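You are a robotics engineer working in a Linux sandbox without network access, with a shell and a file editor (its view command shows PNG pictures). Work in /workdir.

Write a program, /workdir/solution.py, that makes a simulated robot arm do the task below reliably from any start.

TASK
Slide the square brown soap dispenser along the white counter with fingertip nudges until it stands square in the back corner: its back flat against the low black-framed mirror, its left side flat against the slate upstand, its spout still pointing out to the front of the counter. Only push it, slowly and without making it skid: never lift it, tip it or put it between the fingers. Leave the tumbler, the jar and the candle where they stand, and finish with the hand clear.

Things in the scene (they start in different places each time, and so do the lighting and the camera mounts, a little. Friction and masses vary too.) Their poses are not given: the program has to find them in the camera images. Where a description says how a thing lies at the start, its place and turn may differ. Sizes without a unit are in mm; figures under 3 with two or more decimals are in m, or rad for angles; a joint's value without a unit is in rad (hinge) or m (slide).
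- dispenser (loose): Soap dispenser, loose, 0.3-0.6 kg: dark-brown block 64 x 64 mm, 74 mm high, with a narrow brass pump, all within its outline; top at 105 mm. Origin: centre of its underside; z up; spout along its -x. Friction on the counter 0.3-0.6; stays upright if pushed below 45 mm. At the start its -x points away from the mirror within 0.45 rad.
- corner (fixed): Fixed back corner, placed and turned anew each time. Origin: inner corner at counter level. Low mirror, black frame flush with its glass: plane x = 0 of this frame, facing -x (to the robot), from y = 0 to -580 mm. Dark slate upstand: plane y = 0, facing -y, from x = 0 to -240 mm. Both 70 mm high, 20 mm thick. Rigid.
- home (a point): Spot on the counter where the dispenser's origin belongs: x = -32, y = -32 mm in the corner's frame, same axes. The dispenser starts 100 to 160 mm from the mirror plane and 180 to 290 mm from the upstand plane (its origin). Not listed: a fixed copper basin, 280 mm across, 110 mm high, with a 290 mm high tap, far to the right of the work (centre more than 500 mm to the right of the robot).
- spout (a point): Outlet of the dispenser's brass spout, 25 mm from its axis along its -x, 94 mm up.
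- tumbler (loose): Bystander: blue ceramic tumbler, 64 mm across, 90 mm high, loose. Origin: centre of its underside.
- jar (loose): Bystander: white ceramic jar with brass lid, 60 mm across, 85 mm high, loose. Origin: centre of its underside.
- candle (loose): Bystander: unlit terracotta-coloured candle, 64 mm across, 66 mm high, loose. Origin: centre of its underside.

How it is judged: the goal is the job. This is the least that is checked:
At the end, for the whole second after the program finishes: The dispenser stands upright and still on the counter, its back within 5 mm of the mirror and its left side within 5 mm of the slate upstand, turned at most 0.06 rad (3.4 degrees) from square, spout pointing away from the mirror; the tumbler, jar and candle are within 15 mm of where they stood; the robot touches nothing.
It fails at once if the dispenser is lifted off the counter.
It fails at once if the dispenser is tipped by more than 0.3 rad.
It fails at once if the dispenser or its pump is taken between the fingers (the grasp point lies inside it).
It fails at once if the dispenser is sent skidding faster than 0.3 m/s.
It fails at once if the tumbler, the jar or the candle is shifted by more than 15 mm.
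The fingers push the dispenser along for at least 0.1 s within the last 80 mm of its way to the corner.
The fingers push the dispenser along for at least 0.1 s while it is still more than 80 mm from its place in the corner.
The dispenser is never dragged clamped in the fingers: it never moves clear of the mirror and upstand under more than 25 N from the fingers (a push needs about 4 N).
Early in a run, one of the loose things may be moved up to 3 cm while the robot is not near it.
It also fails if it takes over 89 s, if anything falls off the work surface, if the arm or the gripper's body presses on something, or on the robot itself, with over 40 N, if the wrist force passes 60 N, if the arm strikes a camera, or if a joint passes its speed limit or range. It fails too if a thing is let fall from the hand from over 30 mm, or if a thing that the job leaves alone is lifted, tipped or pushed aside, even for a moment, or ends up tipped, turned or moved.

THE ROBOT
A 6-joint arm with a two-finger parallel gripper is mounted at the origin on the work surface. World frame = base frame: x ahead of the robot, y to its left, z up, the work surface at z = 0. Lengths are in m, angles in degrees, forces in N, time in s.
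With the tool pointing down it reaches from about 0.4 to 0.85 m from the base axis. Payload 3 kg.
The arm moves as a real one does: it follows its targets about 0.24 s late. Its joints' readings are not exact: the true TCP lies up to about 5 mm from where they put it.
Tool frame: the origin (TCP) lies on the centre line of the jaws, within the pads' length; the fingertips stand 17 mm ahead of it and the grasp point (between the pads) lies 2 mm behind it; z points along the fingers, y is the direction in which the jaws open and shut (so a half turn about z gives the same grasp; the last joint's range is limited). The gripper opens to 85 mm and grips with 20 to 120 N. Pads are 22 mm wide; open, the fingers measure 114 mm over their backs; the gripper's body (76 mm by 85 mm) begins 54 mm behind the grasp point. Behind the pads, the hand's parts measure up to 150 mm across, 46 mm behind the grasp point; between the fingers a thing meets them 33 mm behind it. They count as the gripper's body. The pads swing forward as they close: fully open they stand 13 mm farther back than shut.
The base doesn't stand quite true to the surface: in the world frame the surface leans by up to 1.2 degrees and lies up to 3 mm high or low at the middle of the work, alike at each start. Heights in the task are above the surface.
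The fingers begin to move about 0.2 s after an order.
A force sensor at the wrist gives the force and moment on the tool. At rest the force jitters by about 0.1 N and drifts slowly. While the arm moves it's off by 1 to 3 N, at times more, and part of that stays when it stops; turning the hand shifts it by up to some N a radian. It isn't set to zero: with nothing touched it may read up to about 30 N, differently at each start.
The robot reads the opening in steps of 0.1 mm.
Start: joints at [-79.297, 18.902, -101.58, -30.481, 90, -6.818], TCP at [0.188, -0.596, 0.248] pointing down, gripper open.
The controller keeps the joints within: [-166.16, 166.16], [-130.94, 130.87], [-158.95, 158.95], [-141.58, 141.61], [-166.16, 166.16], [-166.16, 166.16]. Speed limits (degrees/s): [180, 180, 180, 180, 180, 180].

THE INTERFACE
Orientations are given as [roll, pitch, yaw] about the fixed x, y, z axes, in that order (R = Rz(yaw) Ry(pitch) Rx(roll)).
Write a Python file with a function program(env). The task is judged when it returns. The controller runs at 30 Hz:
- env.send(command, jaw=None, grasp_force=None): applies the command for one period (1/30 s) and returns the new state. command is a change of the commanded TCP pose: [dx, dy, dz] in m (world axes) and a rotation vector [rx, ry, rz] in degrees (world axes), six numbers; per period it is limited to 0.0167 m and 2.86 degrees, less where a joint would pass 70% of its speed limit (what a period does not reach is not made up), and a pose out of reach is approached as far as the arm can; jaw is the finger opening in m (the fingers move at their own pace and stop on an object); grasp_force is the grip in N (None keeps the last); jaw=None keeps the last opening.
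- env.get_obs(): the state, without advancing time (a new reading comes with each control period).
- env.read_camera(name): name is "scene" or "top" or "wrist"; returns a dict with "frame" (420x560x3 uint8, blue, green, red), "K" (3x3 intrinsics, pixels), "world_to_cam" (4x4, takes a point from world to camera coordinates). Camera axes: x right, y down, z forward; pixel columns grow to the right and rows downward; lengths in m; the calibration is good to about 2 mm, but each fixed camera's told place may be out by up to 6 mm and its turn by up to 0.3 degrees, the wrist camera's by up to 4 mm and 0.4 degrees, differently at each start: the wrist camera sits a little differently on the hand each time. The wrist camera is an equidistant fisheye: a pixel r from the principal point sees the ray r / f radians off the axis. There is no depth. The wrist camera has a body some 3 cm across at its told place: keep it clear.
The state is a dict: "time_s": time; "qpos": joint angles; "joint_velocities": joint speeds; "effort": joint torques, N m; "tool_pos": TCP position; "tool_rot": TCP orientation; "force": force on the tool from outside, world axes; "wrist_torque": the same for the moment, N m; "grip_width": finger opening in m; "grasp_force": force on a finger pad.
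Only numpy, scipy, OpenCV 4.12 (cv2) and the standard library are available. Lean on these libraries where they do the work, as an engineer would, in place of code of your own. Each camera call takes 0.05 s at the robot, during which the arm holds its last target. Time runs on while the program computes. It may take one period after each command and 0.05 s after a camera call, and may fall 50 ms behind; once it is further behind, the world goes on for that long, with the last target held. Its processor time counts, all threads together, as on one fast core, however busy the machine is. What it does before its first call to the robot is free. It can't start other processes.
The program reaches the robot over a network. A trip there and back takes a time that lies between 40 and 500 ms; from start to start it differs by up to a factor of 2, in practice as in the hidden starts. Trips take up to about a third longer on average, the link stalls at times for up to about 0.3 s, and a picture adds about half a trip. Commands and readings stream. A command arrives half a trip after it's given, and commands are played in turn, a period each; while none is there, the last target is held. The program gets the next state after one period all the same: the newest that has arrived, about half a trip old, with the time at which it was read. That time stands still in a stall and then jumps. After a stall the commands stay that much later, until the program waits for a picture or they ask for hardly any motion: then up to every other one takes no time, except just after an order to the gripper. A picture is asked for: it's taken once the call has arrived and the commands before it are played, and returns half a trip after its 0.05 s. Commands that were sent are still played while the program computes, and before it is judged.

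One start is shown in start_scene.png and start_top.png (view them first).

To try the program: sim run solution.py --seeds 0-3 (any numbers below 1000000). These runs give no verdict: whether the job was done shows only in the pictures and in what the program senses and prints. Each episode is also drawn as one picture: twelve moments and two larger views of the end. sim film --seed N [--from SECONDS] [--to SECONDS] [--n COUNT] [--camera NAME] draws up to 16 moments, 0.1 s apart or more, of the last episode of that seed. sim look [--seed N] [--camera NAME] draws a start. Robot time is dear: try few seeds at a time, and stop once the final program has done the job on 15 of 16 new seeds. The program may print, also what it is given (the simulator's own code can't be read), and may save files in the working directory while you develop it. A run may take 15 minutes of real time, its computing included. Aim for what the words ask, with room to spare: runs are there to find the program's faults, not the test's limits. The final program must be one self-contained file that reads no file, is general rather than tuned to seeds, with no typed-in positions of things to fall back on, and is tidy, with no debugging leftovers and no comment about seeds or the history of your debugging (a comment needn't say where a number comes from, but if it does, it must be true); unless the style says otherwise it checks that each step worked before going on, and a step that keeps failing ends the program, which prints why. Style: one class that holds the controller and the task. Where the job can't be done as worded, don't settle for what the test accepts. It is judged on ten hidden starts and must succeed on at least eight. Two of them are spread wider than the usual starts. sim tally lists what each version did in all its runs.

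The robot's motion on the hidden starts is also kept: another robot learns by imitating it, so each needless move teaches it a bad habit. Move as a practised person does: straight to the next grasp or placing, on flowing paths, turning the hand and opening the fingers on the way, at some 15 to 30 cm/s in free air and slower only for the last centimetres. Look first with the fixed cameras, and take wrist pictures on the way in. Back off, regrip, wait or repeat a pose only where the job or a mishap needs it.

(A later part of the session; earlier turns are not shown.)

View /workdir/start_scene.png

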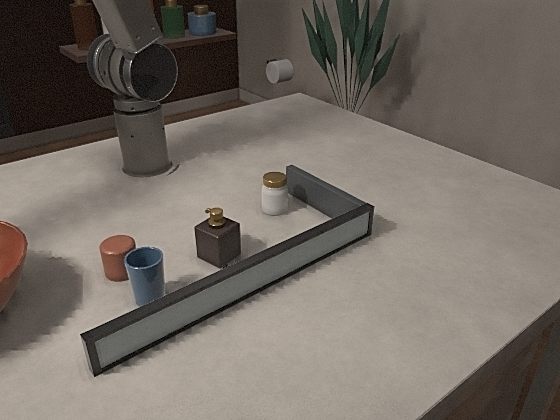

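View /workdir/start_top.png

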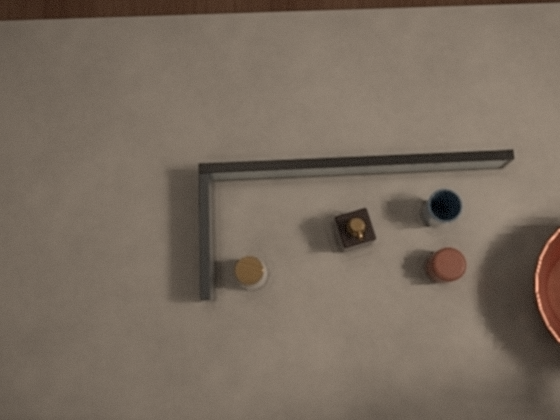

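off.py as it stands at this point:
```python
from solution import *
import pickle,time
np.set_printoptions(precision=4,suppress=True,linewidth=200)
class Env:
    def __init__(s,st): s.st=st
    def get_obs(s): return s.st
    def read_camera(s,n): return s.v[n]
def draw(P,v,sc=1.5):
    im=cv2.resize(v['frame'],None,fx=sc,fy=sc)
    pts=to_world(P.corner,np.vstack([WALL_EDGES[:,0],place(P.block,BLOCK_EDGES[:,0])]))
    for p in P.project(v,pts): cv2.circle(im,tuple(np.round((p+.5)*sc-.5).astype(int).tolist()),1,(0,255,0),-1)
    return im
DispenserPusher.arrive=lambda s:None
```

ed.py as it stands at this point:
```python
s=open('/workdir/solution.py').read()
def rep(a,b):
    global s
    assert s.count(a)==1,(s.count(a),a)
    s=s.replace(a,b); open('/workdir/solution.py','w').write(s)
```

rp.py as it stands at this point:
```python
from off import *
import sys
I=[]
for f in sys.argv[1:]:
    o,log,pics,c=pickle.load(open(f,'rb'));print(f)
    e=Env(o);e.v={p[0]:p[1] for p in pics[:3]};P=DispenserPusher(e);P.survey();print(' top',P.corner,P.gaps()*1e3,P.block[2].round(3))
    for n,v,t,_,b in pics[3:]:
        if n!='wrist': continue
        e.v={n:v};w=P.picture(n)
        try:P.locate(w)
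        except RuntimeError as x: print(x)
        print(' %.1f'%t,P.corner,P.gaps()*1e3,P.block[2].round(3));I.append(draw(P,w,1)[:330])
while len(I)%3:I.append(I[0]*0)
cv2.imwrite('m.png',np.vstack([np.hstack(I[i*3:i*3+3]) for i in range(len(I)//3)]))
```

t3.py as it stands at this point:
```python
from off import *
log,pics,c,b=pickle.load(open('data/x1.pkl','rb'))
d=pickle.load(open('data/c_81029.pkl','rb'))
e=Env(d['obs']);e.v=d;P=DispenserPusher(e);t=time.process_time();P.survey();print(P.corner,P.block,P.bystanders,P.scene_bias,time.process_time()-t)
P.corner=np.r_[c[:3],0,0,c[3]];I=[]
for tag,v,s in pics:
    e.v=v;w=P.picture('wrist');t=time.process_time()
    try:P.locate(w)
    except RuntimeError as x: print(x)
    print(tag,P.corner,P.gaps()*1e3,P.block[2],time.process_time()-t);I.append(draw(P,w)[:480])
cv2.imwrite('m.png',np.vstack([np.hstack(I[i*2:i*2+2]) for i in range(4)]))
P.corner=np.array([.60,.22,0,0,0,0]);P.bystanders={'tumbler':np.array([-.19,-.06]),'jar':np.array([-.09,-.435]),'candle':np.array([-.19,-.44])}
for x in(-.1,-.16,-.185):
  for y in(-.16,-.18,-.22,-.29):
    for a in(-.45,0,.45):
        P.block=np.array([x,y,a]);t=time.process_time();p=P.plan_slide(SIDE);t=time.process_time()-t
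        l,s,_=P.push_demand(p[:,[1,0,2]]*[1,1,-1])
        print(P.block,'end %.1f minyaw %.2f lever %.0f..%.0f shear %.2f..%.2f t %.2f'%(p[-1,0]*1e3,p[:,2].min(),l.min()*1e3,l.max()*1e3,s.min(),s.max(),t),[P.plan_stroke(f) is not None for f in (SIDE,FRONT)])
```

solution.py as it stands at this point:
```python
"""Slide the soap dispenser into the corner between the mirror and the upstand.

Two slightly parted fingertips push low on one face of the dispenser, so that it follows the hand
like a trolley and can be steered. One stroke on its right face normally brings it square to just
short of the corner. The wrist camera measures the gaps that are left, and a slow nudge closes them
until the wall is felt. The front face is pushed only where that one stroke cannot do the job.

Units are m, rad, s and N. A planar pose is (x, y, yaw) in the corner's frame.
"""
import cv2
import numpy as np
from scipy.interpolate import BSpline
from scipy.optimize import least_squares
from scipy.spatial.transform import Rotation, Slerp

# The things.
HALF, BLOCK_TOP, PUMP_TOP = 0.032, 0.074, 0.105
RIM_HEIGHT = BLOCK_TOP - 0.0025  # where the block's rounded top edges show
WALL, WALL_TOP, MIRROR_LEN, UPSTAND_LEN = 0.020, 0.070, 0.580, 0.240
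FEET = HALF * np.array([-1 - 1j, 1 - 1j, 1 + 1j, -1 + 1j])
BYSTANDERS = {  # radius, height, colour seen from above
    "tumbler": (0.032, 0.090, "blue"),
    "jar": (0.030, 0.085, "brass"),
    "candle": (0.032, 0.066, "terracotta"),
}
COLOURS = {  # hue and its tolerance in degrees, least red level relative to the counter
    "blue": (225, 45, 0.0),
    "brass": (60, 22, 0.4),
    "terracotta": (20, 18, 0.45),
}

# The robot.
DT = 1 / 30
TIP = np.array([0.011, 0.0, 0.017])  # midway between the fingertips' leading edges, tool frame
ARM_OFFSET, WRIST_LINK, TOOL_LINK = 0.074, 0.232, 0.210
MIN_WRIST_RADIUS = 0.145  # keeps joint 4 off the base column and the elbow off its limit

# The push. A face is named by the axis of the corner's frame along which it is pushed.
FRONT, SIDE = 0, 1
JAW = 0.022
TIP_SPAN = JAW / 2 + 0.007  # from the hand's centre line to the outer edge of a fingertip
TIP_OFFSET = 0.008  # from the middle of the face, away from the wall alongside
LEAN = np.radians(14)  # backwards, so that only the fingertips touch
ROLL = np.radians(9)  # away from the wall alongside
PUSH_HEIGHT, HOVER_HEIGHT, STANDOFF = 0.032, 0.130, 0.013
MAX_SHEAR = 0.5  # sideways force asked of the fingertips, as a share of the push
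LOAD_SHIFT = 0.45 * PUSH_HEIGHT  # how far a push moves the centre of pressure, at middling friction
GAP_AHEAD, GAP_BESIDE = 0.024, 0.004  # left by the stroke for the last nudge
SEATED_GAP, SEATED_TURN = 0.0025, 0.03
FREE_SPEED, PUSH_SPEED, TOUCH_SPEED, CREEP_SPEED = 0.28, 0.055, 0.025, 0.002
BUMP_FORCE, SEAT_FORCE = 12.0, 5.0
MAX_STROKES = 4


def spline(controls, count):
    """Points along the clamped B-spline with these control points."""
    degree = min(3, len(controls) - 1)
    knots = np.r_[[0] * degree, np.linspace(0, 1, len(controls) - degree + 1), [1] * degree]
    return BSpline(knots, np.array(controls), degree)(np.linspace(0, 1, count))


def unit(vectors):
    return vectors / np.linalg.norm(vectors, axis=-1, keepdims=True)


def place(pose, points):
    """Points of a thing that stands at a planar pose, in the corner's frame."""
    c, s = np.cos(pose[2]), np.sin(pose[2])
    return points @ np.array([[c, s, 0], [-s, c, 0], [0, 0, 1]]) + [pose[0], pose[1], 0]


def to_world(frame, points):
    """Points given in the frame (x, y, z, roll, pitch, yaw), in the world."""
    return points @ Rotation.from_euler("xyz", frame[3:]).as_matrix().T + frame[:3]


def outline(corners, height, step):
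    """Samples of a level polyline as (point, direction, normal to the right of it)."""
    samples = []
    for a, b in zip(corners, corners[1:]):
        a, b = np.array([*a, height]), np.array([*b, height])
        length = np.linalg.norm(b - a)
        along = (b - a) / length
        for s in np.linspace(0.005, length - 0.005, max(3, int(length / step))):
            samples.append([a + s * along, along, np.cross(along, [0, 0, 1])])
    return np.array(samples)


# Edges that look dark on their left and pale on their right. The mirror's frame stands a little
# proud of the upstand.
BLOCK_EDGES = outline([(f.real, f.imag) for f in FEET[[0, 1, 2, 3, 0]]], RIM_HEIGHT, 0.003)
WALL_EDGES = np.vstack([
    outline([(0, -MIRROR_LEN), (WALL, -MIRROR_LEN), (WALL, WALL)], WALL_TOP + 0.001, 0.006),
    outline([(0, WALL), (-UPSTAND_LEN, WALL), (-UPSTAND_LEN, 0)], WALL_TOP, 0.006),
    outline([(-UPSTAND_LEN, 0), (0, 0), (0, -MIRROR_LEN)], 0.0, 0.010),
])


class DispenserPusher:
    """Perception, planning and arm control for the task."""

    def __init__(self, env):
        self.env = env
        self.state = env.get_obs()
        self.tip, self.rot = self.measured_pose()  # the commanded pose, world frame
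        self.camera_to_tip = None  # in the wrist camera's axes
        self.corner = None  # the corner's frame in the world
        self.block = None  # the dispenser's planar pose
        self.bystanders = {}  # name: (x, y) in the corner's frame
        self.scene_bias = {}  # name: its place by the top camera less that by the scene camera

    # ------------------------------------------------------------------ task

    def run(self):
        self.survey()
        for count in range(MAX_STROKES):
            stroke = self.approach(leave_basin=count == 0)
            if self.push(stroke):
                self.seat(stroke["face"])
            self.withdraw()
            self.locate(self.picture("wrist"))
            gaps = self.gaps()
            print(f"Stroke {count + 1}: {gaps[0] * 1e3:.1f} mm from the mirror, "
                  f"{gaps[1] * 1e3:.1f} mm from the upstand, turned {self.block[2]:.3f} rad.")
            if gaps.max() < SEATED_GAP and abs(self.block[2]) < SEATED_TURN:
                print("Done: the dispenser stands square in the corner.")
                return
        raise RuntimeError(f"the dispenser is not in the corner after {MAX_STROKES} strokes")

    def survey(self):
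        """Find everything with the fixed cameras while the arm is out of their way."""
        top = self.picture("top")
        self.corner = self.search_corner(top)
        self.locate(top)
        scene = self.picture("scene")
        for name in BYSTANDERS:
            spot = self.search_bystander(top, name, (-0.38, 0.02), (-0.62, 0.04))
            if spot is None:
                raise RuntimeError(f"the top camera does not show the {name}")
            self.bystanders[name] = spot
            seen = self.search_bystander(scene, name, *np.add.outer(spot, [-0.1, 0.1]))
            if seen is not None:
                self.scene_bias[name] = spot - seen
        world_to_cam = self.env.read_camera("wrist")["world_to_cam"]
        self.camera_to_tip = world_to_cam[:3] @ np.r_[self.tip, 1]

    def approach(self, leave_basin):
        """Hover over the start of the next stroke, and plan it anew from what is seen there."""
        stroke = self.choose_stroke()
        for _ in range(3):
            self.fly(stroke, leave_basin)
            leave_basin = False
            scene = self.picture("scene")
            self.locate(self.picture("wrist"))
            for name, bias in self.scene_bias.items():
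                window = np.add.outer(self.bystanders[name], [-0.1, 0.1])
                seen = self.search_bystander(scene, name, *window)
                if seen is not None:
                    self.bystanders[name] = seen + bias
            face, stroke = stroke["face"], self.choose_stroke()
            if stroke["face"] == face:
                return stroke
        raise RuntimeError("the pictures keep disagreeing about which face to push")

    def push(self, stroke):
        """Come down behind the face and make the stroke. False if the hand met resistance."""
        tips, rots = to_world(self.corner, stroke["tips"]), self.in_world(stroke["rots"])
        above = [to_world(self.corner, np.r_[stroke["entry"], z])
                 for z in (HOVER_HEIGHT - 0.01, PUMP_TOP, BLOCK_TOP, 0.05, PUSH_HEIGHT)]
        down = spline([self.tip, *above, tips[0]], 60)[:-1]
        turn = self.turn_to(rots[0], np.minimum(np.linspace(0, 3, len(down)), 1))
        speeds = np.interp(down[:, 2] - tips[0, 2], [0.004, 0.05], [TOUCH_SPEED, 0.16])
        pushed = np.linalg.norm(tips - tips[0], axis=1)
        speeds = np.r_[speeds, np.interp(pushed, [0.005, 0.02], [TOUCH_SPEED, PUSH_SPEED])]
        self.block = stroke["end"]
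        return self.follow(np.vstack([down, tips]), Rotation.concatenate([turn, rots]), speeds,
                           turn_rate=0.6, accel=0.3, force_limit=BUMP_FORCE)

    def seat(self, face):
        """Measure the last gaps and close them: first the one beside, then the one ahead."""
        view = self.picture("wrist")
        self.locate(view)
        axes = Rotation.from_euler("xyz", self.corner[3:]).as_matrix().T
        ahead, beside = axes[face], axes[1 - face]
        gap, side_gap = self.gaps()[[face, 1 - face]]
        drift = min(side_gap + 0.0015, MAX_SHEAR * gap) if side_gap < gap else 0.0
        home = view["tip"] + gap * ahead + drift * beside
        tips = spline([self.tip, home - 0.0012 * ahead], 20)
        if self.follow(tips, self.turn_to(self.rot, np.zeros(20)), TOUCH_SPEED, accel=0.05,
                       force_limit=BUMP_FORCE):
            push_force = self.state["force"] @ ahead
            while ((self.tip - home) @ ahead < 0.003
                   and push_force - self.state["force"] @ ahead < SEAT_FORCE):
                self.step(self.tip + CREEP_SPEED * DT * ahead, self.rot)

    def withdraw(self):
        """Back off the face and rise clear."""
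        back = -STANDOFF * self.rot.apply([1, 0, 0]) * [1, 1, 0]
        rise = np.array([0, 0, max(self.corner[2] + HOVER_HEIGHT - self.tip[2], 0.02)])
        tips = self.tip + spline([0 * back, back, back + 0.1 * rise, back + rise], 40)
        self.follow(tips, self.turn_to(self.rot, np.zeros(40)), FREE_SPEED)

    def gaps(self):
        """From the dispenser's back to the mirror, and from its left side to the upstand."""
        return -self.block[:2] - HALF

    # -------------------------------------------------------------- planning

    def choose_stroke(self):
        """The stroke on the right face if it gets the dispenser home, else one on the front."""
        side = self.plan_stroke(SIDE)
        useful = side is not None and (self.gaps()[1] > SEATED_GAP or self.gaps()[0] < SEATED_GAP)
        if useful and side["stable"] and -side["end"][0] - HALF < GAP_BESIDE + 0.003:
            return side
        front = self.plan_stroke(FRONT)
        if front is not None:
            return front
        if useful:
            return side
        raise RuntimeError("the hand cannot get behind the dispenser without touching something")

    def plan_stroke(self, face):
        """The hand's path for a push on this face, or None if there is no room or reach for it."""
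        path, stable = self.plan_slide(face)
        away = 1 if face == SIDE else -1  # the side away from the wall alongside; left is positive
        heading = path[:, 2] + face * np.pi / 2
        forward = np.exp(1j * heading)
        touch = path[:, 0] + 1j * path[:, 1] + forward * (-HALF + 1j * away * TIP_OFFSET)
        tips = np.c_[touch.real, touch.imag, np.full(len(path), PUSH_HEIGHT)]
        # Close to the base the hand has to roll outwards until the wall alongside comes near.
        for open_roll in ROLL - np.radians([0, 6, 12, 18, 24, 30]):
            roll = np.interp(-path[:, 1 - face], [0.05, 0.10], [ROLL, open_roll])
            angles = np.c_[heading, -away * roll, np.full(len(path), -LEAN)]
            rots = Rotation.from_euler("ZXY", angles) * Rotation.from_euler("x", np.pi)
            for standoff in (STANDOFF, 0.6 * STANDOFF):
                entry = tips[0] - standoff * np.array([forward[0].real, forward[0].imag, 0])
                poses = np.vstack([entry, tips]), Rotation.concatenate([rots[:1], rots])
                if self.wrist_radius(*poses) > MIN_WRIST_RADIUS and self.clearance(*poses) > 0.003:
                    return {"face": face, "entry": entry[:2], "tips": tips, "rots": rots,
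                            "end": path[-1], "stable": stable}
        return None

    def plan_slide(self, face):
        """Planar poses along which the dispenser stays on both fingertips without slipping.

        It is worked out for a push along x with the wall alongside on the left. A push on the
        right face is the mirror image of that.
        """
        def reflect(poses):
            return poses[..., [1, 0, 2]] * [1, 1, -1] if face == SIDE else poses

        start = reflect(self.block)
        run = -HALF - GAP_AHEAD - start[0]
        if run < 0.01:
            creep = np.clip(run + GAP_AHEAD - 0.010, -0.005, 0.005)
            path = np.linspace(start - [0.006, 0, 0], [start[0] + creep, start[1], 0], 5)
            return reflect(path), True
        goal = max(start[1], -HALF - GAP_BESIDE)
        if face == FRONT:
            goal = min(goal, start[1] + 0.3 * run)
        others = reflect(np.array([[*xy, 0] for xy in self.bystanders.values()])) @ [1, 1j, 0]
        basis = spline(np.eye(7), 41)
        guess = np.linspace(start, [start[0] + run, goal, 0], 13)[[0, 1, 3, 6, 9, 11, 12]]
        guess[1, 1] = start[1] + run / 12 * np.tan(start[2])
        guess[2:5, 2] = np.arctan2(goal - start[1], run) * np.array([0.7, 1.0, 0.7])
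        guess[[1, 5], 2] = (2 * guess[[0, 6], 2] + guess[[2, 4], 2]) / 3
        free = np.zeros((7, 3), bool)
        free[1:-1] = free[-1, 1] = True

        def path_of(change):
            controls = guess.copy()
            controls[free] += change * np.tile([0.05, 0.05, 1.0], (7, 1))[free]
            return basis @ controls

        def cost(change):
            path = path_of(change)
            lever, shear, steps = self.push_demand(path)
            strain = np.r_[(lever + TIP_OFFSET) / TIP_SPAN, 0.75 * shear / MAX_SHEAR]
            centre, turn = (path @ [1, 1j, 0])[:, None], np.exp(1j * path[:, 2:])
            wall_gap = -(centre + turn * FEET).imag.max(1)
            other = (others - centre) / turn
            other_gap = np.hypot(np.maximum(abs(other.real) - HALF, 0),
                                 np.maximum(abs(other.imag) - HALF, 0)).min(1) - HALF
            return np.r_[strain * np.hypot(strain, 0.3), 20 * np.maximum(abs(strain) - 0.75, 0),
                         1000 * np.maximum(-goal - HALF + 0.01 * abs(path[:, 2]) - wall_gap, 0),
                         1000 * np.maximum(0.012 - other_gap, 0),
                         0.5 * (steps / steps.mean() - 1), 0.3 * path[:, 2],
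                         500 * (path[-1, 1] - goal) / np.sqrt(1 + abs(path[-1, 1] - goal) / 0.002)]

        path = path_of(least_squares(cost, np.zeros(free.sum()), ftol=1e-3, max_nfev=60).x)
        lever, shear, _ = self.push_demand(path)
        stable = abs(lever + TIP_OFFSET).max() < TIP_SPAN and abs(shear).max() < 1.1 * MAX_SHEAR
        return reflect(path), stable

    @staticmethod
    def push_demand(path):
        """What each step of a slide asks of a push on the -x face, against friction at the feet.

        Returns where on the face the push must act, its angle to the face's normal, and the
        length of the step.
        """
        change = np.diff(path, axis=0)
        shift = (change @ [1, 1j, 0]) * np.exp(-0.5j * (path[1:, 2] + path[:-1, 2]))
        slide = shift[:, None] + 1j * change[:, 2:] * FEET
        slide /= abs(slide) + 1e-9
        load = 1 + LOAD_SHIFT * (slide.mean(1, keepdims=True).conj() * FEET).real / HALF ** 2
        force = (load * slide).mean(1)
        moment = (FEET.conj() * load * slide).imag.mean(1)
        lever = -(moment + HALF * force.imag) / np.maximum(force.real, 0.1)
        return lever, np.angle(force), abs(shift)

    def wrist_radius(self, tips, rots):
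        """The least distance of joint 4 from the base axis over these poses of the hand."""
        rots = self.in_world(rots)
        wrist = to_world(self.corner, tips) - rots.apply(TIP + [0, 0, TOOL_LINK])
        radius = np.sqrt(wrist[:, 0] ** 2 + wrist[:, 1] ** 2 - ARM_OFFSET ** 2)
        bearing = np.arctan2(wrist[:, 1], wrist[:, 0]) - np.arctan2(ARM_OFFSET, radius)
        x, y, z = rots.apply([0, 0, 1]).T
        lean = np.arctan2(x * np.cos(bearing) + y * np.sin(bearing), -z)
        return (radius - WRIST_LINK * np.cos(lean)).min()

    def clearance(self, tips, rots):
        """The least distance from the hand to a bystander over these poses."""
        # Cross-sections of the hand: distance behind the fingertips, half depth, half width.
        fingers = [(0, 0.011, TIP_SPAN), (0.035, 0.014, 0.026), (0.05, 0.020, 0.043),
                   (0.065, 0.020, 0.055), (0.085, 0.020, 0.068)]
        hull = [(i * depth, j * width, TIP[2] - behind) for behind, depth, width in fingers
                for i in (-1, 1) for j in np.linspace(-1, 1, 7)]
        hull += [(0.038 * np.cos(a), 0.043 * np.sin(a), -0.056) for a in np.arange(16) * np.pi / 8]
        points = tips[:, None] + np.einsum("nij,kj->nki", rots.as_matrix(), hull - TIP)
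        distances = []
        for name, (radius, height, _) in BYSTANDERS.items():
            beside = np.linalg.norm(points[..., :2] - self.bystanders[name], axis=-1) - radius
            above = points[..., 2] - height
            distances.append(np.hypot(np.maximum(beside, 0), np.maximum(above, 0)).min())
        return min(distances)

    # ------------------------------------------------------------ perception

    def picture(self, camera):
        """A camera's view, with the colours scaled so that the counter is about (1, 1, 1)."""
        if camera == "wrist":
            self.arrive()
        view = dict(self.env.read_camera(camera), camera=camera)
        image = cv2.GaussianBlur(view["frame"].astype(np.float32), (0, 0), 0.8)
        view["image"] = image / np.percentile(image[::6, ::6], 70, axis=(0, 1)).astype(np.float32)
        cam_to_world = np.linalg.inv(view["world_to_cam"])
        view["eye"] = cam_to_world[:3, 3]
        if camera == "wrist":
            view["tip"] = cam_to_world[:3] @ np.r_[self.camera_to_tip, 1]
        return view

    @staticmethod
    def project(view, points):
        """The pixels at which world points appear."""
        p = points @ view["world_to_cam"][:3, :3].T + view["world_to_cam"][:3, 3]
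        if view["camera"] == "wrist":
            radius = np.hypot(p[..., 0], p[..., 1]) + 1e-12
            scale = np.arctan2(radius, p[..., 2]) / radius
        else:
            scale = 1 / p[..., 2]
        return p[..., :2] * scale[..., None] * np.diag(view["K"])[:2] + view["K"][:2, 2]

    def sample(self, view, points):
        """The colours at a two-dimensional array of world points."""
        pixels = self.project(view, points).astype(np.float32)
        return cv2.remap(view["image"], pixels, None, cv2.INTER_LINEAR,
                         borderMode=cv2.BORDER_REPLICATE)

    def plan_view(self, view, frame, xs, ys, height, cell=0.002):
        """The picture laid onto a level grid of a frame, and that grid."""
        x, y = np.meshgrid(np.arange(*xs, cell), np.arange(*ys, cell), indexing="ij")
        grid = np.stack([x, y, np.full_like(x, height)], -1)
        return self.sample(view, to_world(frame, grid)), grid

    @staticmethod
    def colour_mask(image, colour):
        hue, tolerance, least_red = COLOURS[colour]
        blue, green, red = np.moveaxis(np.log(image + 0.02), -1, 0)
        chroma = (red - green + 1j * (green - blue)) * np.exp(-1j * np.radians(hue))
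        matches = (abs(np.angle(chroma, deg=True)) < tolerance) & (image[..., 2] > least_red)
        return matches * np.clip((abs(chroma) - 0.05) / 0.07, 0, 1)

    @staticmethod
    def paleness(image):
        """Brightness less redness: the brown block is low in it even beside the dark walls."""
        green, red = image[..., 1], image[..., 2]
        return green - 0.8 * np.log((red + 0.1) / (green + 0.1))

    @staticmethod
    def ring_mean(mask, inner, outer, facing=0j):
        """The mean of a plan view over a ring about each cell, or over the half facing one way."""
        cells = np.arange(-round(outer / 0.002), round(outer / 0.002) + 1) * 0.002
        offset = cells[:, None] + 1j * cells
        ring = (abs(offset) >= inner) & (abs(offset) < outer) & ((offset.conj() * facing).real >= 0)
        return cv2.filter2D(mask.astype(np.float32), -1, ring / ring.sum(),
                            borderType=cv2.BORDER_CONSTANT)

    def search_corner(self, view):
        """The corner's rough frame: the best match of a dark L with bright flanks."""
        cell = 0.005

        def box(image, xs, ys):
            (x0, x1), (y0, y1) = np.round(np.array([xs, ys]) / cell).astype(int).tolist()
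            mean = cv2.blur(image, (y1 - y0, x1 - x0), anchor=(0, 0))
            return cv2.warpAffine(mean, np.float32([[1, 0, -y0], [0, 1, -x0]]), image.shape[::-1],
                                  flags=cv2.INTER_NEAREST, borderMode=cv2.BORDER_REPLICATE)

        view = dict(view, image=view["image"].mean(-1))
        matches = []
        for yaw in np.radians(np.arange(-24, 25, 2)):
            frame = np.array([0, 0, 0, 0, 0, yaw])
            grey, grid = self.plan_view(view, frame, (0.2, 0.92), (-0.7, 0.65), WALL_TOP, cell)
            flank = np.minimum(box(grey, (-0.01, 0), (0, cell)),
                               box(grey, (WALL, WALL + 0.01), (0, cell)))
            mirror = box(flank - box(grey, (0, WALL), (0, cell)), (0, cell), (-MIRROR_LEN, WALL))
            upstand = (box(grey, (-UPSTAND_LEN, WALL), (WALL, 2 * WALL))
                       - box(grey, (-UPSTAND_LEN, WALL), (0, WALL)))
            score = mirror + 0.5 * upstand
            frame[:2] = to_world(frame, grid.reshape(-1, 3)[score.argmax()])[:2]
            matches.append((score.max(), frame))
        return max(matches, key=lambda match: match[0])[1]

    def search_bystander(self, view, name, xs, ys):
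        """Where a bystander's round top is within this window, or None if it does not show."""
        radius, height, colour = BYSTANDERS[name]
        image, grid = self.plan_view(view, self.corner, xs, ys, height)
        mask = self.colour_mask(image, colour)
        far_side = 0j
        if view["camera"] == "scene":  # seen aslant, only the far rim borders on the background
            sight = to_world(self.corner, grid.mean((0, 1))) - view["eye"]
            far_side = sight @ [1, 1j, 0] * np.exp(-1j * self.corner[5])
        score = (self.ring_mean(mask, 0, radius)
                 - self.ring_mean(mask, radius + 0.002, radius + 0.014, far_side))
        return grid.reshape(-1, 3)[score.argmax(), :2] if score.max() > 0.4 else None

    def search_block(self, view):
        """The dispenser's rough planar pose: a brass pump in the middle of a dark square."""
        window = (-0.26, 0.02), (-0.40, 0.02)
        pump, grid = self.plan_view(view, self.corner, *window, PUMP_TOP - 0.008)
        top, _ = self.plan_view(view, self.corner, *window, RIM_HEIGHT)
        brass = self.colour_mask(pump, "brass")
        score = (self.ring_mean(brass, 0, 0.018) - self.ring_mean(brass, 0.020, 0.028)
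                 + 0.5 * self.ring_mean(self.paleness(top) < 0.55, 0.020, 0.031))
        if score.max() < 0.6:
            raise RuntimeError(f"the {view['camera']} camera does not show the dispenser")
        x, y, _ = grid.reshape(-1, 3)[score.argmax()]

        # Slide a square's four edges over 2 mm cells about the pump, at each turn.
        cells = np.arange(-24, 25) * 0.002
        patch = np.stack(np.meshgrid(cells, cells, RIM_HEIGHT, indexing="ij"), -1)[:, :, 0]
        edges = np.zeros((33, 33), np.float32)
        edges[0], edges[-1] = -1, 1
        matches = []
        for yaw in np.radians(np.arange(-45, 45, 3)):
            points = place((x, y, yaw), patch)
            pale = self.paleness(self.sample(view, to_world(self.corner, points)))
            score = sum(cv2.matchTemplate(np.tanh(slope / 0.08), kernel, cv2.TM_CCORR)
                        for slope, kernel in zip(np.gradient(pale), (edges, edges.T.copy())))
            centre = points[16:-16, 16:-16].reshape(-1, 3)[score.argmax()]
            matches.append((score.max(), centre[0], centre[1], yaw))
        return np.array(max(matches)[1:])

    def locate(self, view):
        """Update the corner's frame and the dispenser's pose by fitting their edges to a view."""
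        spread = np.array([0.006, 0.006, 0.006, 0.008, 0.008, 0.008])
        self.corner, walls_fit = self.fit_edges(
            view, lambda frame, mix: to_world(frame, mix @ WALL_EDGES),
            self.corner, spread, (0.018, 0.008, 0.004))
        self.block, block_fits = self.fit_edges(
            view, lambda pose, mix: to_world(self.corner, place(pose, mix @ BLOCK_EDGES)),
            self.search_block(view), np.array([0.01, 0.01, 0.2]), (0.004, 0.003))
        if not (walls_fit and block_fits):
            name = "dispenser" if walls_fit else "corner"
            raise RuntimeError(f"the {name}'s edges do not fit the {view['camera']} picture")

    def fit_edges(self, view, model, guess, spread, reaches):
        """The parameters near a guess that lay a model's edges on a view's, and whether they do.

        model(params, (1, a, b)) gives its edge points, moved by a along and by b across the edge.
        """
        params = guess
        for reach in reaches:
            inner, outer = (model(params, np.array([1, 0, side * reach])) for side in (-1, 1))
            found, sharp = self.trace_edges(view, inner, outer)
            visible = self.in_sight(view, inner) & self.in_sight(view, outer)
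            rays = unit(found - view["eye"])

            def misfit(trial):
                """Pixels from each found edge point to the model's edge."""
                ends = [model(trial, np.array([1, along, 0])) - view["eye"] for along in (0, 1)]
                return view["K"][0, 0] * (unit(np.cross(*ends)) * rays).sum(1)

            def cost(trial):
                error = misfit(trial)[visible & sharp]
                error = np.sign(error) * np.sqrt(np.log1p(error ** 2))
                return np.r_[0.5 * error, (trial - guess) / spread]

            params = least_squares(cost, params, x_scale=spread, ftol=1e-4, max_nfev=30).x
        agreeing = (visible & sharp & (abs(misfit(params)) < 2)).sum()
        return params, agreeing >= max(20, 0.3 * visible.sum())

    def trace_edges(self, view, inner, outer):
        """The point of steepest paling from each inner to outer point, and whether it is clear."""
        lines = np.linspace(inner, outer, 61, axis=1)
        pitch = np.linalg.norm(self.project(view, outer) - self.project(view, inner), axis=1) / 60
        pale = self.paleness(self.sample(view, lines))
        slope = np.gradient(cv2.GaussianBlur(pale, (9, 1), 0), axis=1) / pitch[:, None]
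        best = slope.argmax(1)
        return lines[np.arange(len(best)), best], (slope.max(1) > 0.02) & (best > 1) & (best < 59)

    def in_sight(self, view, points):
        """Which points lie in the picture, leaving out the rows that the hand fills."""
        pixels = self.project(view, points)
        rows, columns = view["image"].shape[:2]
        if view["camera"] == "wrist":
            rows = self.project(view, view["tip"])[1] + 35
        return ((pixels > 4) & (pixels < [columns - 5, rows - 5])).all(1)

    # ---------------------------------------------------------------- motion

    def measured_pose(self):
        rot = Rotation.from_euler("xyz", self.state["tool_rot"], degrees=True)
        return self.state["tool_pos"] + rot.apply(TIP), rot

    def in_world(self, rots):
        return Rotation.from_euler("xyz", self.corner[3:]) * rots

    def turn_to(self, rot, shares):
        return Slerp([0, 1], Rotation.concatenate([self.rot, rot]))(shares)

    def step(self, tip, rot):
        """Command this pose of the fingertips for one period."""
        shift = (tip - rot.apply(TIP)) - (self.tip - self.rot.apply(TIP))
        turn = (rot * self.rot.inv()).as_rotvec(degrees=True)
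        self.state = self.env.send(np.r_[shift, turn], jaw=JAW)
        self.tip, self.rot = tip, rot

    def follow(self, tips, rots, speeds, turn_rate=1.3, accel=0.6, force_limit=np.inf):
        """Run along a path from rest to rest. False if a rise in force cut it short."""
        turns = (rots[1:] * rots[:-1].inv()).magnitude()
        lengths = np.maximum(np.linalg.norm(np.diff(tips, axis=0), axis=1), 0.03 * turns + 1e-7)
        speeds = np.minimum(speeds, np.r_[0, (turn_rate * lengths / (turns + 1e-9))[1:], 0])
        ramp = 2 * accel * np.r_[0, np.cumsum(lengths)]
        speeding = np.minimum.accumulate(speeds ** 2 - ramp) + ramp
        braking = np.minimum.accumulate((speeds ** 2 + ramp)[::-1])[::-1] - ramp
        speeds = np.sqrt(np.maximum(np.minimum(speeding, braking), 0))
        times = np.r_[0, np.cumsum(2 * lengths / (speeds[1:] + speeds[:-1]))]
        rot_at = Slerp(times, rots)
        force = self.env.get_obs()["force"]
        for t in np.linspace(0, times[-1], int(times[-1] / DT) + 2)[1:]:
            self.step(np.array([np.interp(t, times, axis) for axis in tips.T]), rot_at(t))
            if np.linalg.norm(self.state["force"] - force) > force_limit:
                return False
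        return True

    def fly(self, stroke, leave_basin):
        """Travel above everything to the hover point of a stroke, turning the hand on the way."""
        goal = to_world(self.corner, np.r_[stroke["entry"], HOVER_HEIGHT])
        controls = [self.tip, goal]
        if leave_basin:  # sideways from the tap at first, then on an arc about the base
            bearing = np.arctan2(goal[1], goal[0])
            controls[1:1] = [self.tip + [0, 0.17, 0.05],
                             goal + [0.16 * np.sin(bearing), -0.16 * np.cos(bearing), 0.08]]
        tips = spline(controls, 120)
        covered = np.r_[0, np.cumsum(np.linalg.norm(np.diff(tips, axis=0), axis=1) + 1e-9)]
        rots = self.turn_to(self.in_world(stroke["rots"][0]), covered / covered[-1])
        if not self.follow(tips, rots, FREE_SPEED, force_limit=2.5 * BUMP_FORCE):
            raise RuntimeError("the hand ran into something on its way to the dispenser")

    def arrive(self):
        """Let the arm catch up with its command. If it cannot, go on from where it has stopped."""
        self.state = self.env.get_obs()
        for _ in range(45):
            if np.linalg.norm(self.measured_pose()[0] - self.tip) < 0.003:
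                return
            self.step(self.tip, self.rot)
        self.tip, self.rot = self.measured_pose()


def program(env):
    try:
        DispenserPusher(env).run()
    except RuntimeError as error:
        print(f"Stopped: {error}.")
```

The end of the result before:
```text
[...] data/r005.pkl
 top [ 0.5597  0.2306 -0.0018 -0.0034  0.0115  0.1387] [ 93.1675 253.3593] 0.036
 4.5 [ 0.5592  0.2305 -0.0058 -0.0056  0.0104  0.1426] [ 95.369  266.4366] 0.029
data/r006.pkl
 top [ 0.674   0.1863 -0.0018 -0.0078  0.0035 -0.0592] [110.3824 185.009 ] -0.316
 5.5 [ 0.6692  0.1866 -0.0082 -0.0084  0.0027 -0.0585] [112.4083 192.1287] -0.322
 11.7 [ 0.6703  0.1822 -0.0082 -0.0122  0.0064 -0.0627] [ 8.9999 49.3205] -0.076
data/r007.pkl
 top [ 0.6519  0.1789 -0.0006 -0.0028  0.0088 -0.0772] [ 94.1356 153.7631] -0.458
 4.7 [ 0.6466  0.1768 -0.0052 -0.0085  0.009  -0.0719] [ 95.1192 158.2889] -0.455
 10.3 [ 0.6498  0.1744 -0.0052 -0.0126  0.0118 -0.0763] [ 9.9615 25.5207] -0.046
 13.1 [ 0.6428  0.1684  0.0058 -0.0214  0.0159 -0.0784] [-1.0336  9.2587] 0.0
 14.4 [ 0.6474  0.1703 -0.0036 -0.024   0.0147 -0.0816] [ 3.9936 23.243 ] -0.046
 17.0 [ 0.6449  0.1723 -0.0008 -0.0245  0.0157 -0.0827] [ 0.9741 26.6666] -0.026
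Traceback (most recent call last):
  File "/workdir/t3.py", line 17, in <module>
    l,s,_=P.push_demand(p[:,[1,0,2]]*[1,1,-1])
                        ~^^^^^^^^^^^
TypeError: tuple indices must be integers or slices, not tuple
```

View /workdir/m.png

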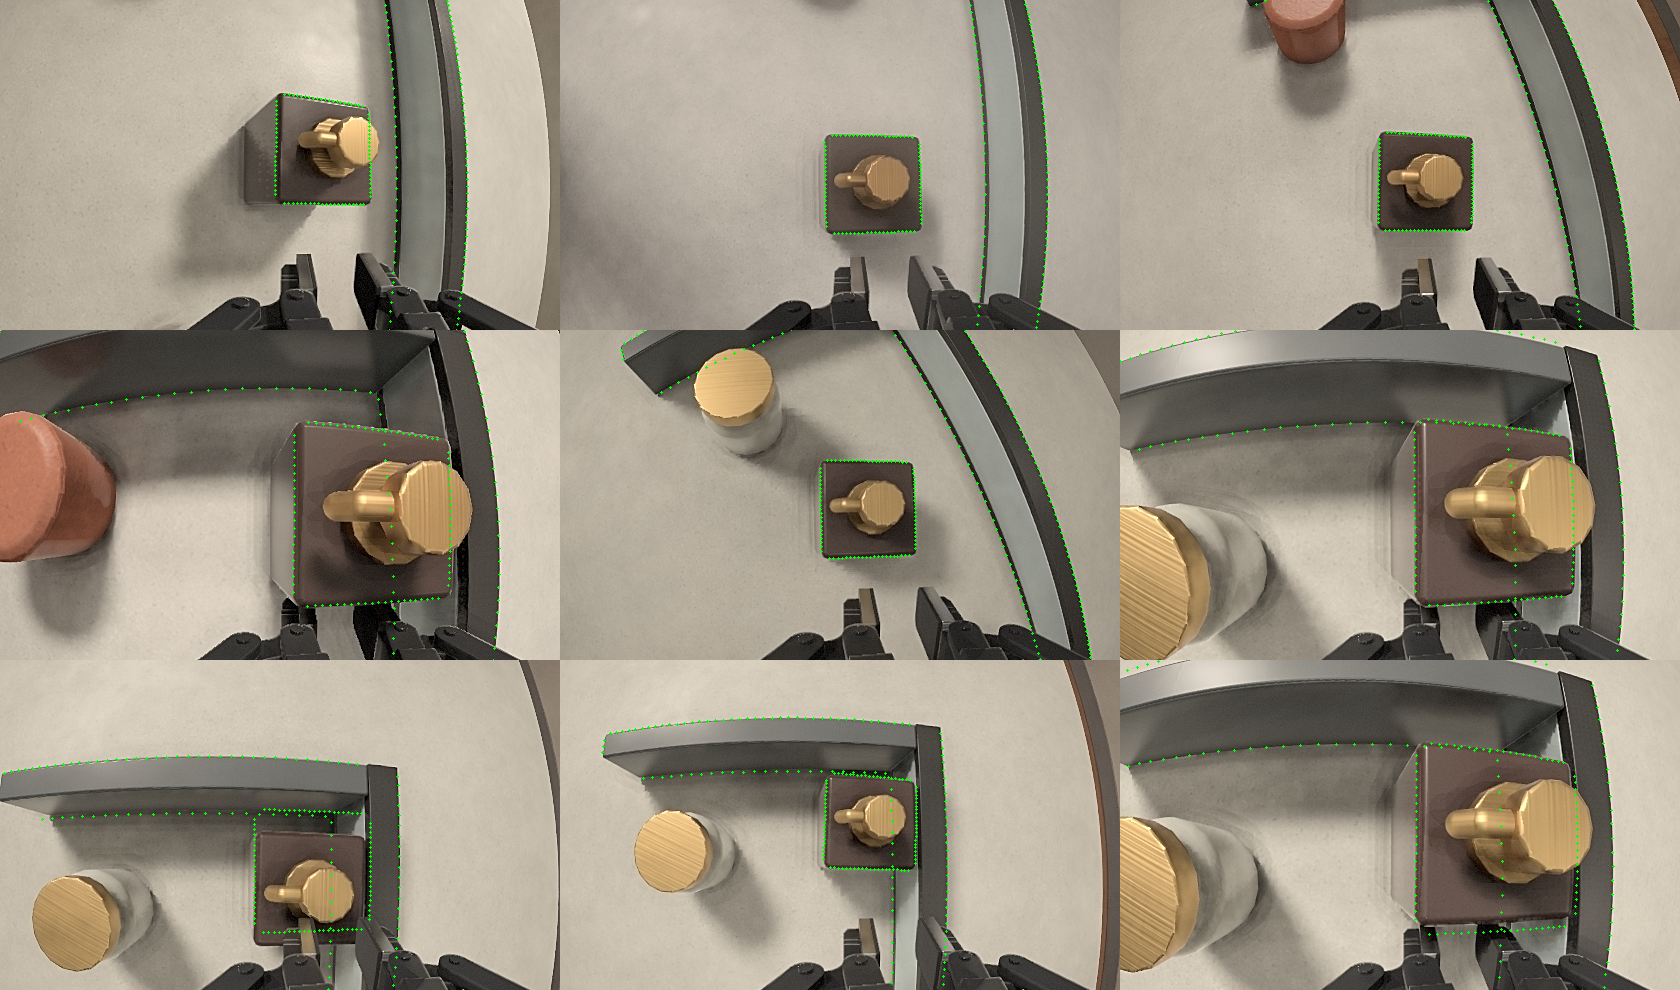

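```bash
cd /workdir; cat > fl.py <<'E'
from off import *
import sys
o,log,pics,c=pickle.load(open(sys.argv[1],'rb'));t0,t1,n=map(float,sys.argv[2:5])
R=Rotation.from_euler('xyz',c[3:]).as_matrix();f0=None
for i,(tip,s) in enumerate(log):
    if t0<s['time_s']<t1 and i%n==0:
        if f0 is None:f0=s['force'];m0=s['wrist_torque']
        r=Rotation.from_euler('xyz',s['tool_rot'],degrees=True);p=s['tool_pos']+r.apply(TIP)
        y=r.apply([0,1,0])@R
        print('%.2f'%s['time_s'],((tip-c[:3])@R*1e3).round(1),((p-c[:3])@R*1e3).round(1),'%.3f'%np.arctan2(y[1],y[0]),((s['force']-f0)@R).round(1),((s['wrist_torque']-m0)@R).round(2),round(s['grip_width']*1e3,1))
E
python3 fl.py data/r007.pkl 9 13 4; python3 fl.py data/r005.pkl 10 13 4; sim film --seed 0 --from 9 --to 12.6 --n 12 --camera wrist
```

```text
9.03 [ -69.3 -110.8   30.9] [ -84.7 -130.5   31. ] -0.316 [0. 0. 0.] [0. 0. 0.] 22.0
9.17 [ -64.8 -105.1   31. ] [ -80.  -124.7   31.1] -0.290 [ 0.6  0.9 -1.6] [ 0.   -0.01 -0.01] 22.0
9.32 [-60.3 -99.3  31.1] [ -74.9 -118.2   31.2] -0.259 [ 0.5  0.9 -1.6] [-0.   -0.04 -0.  ] 22.0
9.45 [-55.9 -93.5  31.2] [ -70.3 -112.5   31.3] -0.228 [ 0.4  0.8 -0.7] [-0.02 -0.06  0.  ] 22.0
9.56 [-51.6 -87.6  31.3] [ -66.6 -107.8   31.4] -0.201 [ 1.   0.6 -1.4] [-0.03 -0.07 -0.  ] 22.0
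9.72 [-47.6 -81.9  31.4] [ -61.2 -101.    31.6] -0.157 [ 0.   0.2 -1.8] [-0.04 -0.1   0.02] 22.0
9.83 [-45.7 -78.9  31.5] [-57.3 -95.9  31.7] -0.123 [ 1.   0.8 -0.6] [-0.02 -0.11  0.  ] 22.0
10.46 [-45.  -77.7  31.5] [-45.4 -78.9  32. ] 0.000 [ 1.5  0.4 -1.3] [-0.05 -0.19 -0.02] 22.0
10.60 [-44.7 -77.   31.5] [-45.2 -78.5  32. ] 0.003 [ 1.6  0.4 -1. ] [-0.06 -0.18 -0.01] 22.0
10.71 [-43.9 -75.2  31.6] [-45.1 -78.4  32.1] 0.003 [ 1.5  0.2 -1.2] [-0.06 -0.18 -0.01] 22.0
10.88 [-42.9 -72.7  31.7] [-44.7 -77.8  32.3] 0.004 [ 1.3  0.1 -1.1] [-0.07 -0.19  0.  ] 22.0
11.01 [-41.6 -69.7  31.8] [-44.2 -76.8  32.7] 0.006 [ 1.5  0.2 -1.5] [-0.07 -0.19 -0.02] 22.0
11.13 [-40.4 -66.7  31.9] [-43.3 -75.2  33.5] 0.008 [ 1.2 -0.3 -1.5] [-0.09 -0.16  0.  ] 22.0
11.27 [-39.1 -63.7  31.9] [-41.9 -72.8  34.6] 0.006 [ 0.9  0.  -1.3] [-0.07 -0.16  0.  ] 22.0
11.38 [-37.8 -60.7  32. ] [-40.5 -70.3  35.7] 0.005 [ 1.  -0.2 -0.5] [-0.07 -0.19 -0.  ] 22.0
11.53 [-36.7 -58.   32.1] [-39.6 -67.1  34.8] 0.004 [ 1.3 -0.5  0.2] [-0.05 -0.24 -0.03] 22.0
11.67 [-35.9 -56.   32.2] [-38.8 -63.7  33.8] 0.004 [ 1.3 -0.8  1.1] [-0.04 -0.23 -0.01] 22.0
11.79 [-35.5 -55.1  32.2] [-37.8 -61.4  33.2] 0.004 [-0.9 -4.1  3.2] [-0.54  0.1   0.  ] 22.0
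11.93 [-35.3 -55.1  32.2] [-36.1 -61.   33.1] 0.002 [ -6.1 -17.2  10.5] [-2.46  1.01 -0.03] 22.0
12.05 [-35.  -62.   34.8] [-35.5 -60.8  32.7] 0.001 [-16.  -25.8  15.8] [-3.72  2.49  0.28] 22.0
12.21 [-35.3 -66.7  52.2] [-34.9 -60.7  32.5] -0.000 [-18.9 -30.5  17.5] [-4.49  3.02  0.31] 22.0
12.28 [-35.8 -68.6  80.6] [-34.8 -60.7  32.4] -0.000 [-18.3 -30.   17.9] [-4.38  2.86  0.29] 22.0
12.46 [-36.4 -69.5 106.6] [-35.5 -61.   33.6] 0.001 [  0.1 -12.6 -10.9] [-2.99  0.15 -0.36] 22.0
12.61 [-36.7 -70.  121.7] [-35.1 -63.5  50.2] 0.005 [ -5.5 -13.8 -10.2] [-3.42  1.13  0.  ] 22.0
10.09 [ -86.  -177.2   32. ] [ -95.4 -199.7   33.3] -0.231 [0. 0. 0.] [0. 0. 0.] 22.0
10.23 [ -82.9 -170.5   32. ] [ -91.6 -192.8   34.2] -0.227 [-0.7 -0.2  1. ] [ 0.   -0.    0.01] 22.0
10.36 [ -79.9 -163.8   32. ] [ -89.  -186.4   33.7] -0.222 [-0.3 -0.7  2.5] [ 0.02 -0.09 -0.02] 22.0
10.48 [ -76.8 -157.2   32. ] [ -86.5 -180.    33.2] -0.216 [-0.  -0.7  2.4] [ 0.03 -0.1  -0.03] 22.0
10.62 [ -73.7 -150.5   32. ] [ -83.7 -173.3   32.9] -0.209 [-0.1 -0.6  1.3] [ 0.   -0.07 -0.01] 22.0
10.77 [ -70.7 -143.8   32. ] [ -80.3 -165.8   32.8] -0.200 [-1.5  0.   1.7] [ 0.02 -0.1  -0.01] 22.0
10.88 [ -67.6 -137.2   32. ] [ -77.9 -160.3   32.7] -0.193 [-1.2 -0.2  2.5] [ 0.02 -0.1  -0.03] 22.0
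11.01 [ -64.6 -130.5   32. ] [ -74.9 -153.7   32.6] -0.183 [-1.4 -0.5  2. ] [ 0.03 -0.09 -0.02] 22.0
11.17 [ -61.6 -123.8   32. ] [ -71.3 -145.7   32.6] -0.170 [-1.2 -0.6  2.2] [ 0.03 -0.1   0.01] 22.0
11.30 [ -58.7 -117.1   32. ] [ -68.2 -139.1   32.6] -0.157 [-1.5  0.1  2.2] [ 0.03 -0.1   0.  ] 22.0
11.43 [ -55.7 -110.4   32. ] [ -65.4 -132.9   32.5] -0.145 [-1.  -0.5  1.4] [ 0.03 -0.12 -0.  ] 22.0
11.57 [ -52.8 -103.6   32. ] [ -62.2 -125.9   32.5] -0.130 [-1.4 -0.6  1.8] [ 0.02 -0.09  0.02] 22.0
11.68 [-50.  -96.9  32. ] [ -59.8 -120.6   32.4] -0.119 [-1.7 -1.2  1.5] [ 0.   -0.11  0.02] 22.0
11.78 [-47.2 -90.1  32. ] [ -57.6 -115.7   32.3] -0.106 [-1.1 -0.3  1.8] [ 0.01 -0.13 -0.  ] 22.0
11.91 [-45.7 -86.3  32. ] [ -54.7 -109.5   32.2] -0.087 [ -0.6 -14.7   4.8] [-2.64 -0.39 -0.49] 22.0
picture: /workdir/pics/part_0_0.png
```

View /workdir/pics/part_0_0.png

```bash
cd /workdir; sim film --seed 0 --from 12.2 --to 13.3 --n 12 --camera wrist
```

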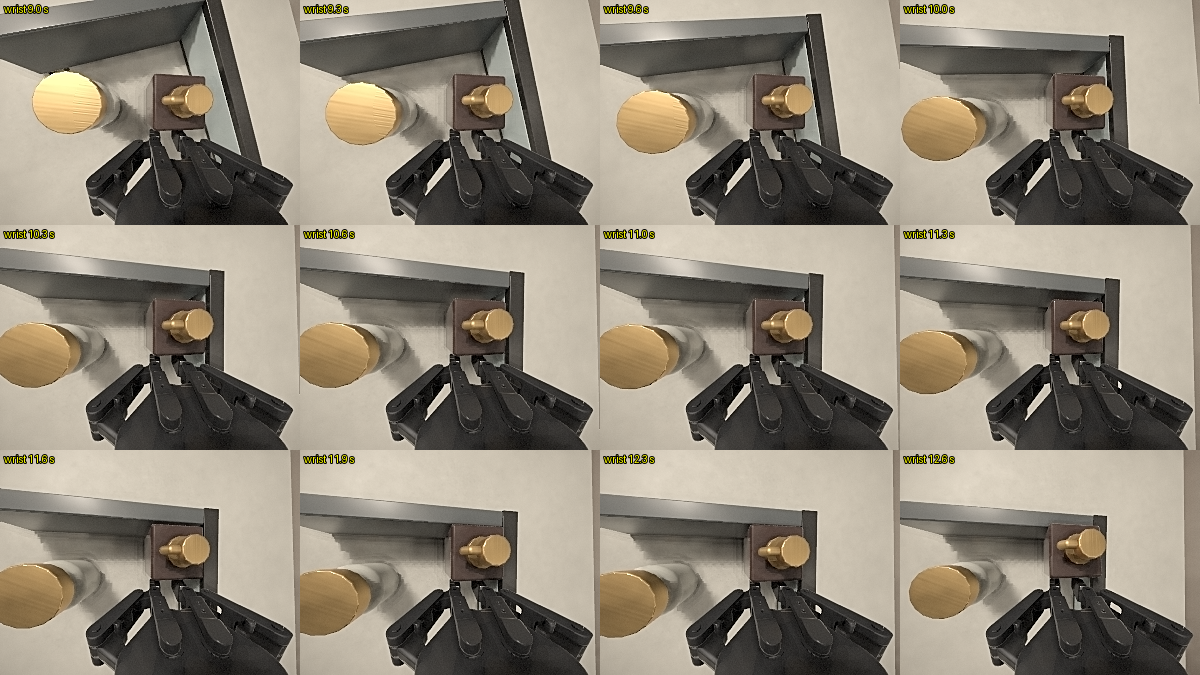

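```text
picture: /workdir/pics/part_1_0.png
```

```bash
cd /workdir; python3 - <<'E'
import ed
from ed import rep
s=ed.s
a=s.index("        spread = np.array([0.006");b=s.index("    def fit_edges")
rep(s[a:b],'''        def walls(params, mix):
            return to_world(params, mix @ WALL_EDGES)

        def walls_and_block(params, mix):
            block = place(params[6:], mix @ BLOCK_EDGES)
            return to_world(params[:6], np.vstack([mix @ WALL_EDGES, block]))

        spread = np.array([0.006, 0.006, 0.006, 0.006, 0.006, 0.008, 0.01, 0.01, 0.2])
        self.corner, _, _ = self.fit_edges(view, walls, self.corner, spread[:6], (0.018, 0.008))
        params, agreeing, visible = self.fit_edges(
            view, walls_and_block, np.r_[self.corner, self.search_block(view)], spread,
            (0.005, 0.004))
        for name, part in (("corner", np.s_[:len(WALL_EDGES)]),
                           ("dispenser", np.s_[len(WALL_EDGES):])):
            if agreeing[part].sum() < max(20, 0.3 * visible[part].sum()):
                raise RuntimeError(f"the {name}'s edges do not fit the {view['camera']} picture")
        self.corner, self.block = params[:6], params[6:]

''')
rep('''a model's edges on a view's, and whether they do.

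        model(params, (1, a, b)) gives its edge points, moved by a along and by b across the edge.
''','''a model's edges on those in a view.

        model(params, (1, a, b)) gives its edge points, moved by a along and by b across the edge.
        Also returns which of the points agree with the view, and which are in sight.
''')
rep('''        agreeing = (visible & sharp & (abs(misfit(params)) < 2)).sum()
        return params, agreeing >= max(20, 0.3 * visible.sum())''','''        return params, visible & sharp & (abs(misfit(params)) < 2), visible''')
rep("RIM_HEIGHT, 0.003)","RIM_HEIGHT, 0.002)")
s=ed.s
a=s.index("    def withdraw");b=s.index("    def gaps")
rep(s[a:b],'''    def withdraw(self):
        """Back straight off the face, so that the fingers cannot drag it up, and rise clear."""
        tip = self.measured_pose()[0]
        back = -STANDOFF * self.rot.apply([1, 0, 0]) * [1, 1, 0]
        if tip[2] - self.corner[2] > PUSH_HEIGHT + 0.015:  # stopped on the way down
            back = np.array([0, 0, 0.005])
        height = max(self.corner[2] + HOVER_HEIGHT - tip[2], 0.02)
        rise = [tip + back + [0, 0, share * height] for share in (0, 0.1, 1)]
        tips = spline([self.tip, tip + 0.3 * back, tip + 0.7 * back, *rise], 80)
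        speeds = np.interp(tips[:, 2] - tip[2], [0.001, 0.03], [TOUCH_SPEED, FREE_SPEED])
        self.follow(tips, self.turn_to(self.rot, np.zeros(len(tips))), speeds)

''')
E
sed -i 's/p=P.plan_slide(SIDE)/p,_=P.plan_slide(SIDE)/' t3.py
export OMP_NUM_THREADS=1 OPENBLAS_NUM_THREADS=1; python3 t3.py | head -9; python3 rp.py data/r00[4-7].pkl
```

```text
[ 0.6525  0.1789 -0.0033 -0.0045  0.0116 -0.078 ] [-0.1265 -0.1861 -0.4597] {'tumbler': array([-0.2  , -0.454]), 'jar': array([-0.17 , -0.072]), 'candle': array([-0.082, -0.444])} {'tumbler': array([ 0.024, -0.   ]), 'jar': array([ 0.022, -0.012]), 'candle': array([ 0.018, -0.002])} 0.39784392200000007
hover [ 0.5823  0.2696 -0.0067 -0.0068  0.0095 -0.0709] [ 71.5124 188.3337] -0.0006963642568700664 0.0738382700000001
low [ 0.5832  0.2717 -0.0063 -0.0097  0.014  -0.0725] [ 71.8895 189.8998] 0.004066345022030053 0.0792061879999999
near1 [ 0.5828  0.2712 -0.0062 -0.0115  0.0134 -0.0748] [  0.4666 187.0073] 4.662045620258844e-05 0.07094556299999999
touch1 [ 0.5835  0.2727 -0.0081 -0.015   0.0167 -0.0764] [  0.5582 189.0619] -0.0030207815986766414 0.07190197900000017
side [ 0.5882  0.2725 -0.0081 -0.0156  0.0136 -0.0769] [  1.4256 189.4702] 0.007298260190034625 0.07436920300000005
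near2 [ 0.5894  0.2699 -0.0078 -0.012   0.012  -0.0806] [ 4.3647 17.9273] 0.005165938320551188 0.07341321499999998
touch2 [ 0.5868  0.2685 -0.0041 -0.0086  0.0059 -0.083 ] [ 1.1144 -1.8947] 0.007161759739041206 0.080822065
end [ 0.5882  0.268  -0.0037 -0.0051  0.0004 -0.0842] [ 1.6651 -1.8171] 0.0021371357789813305 0.08540933699999997
data/r004.pkl
 top [ 0.5417  0.2042 -0.001  -0.0034  0.0134  0.0551] [ 82.9945 244.5372] 0.005
 4.5 [ 0.5398  0.2041 -0.0034 -0.0075  0.014   0.059 ] [ 83.7712 241.8871] 0.004
data/r005.pkl
 top [ 0.5606  0.2313 -0.0068 -0.0022  0.014   0.1395] [ 93.7549 254.4678] 0.033
 4.5 [ 0.5583  0.2312 -0.0055 -0.0069  0.0136  0.1432] [ 95.1542 267.3272] 0.028
data/r006.pkl
 top [ 0.6742  0.1865 -0.0037 -0.0075  0.0045 -0.058 ] [110.8104 185.0817] -0.313
 5.5 [ 0.6678  0.1869 -0.0067 -0.0087  0.0046 -0.0588] [111.4151 192.3463] -0.323
 11.7 [ 0.6696  0.1819 -0.0077 -0.0134  0.007  -0.0629] [ 8.6334 49.1607] -0.072
data/r007.pkl
 top [ 0.6525  0.1789 -0.0033 -0.0045  0.0116 -0.078 ] [ 94.4717 154.0753] -0.46
 4.7 [ 0.6467  0.1772 -0.0058 -0.0084  0.0112 -0.0706] [ 95.5574 158.4606] -0.457
 10.3 [ 0.6496  0.1741 -0.0051 -0.0141  0.0123 -0.0779] [ 9.7759 25.4101] -0.044
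 13.1 [ 0.6438  0.1686  0.0039 -0.0258  0.0167 -0.0798] [-0.5362  9.5825] -0.002
 14.4 [ 0.649   0.1715 -0.0076 -0.0282  0.018  -0.0824] [ 5.1218 25.06  ] -0.035
 17.0 [ 0.6503  0.1736 -0.0063 -0.0288  0.0159 -0.0835] [ 1.1339 26.8268] -0.023
```

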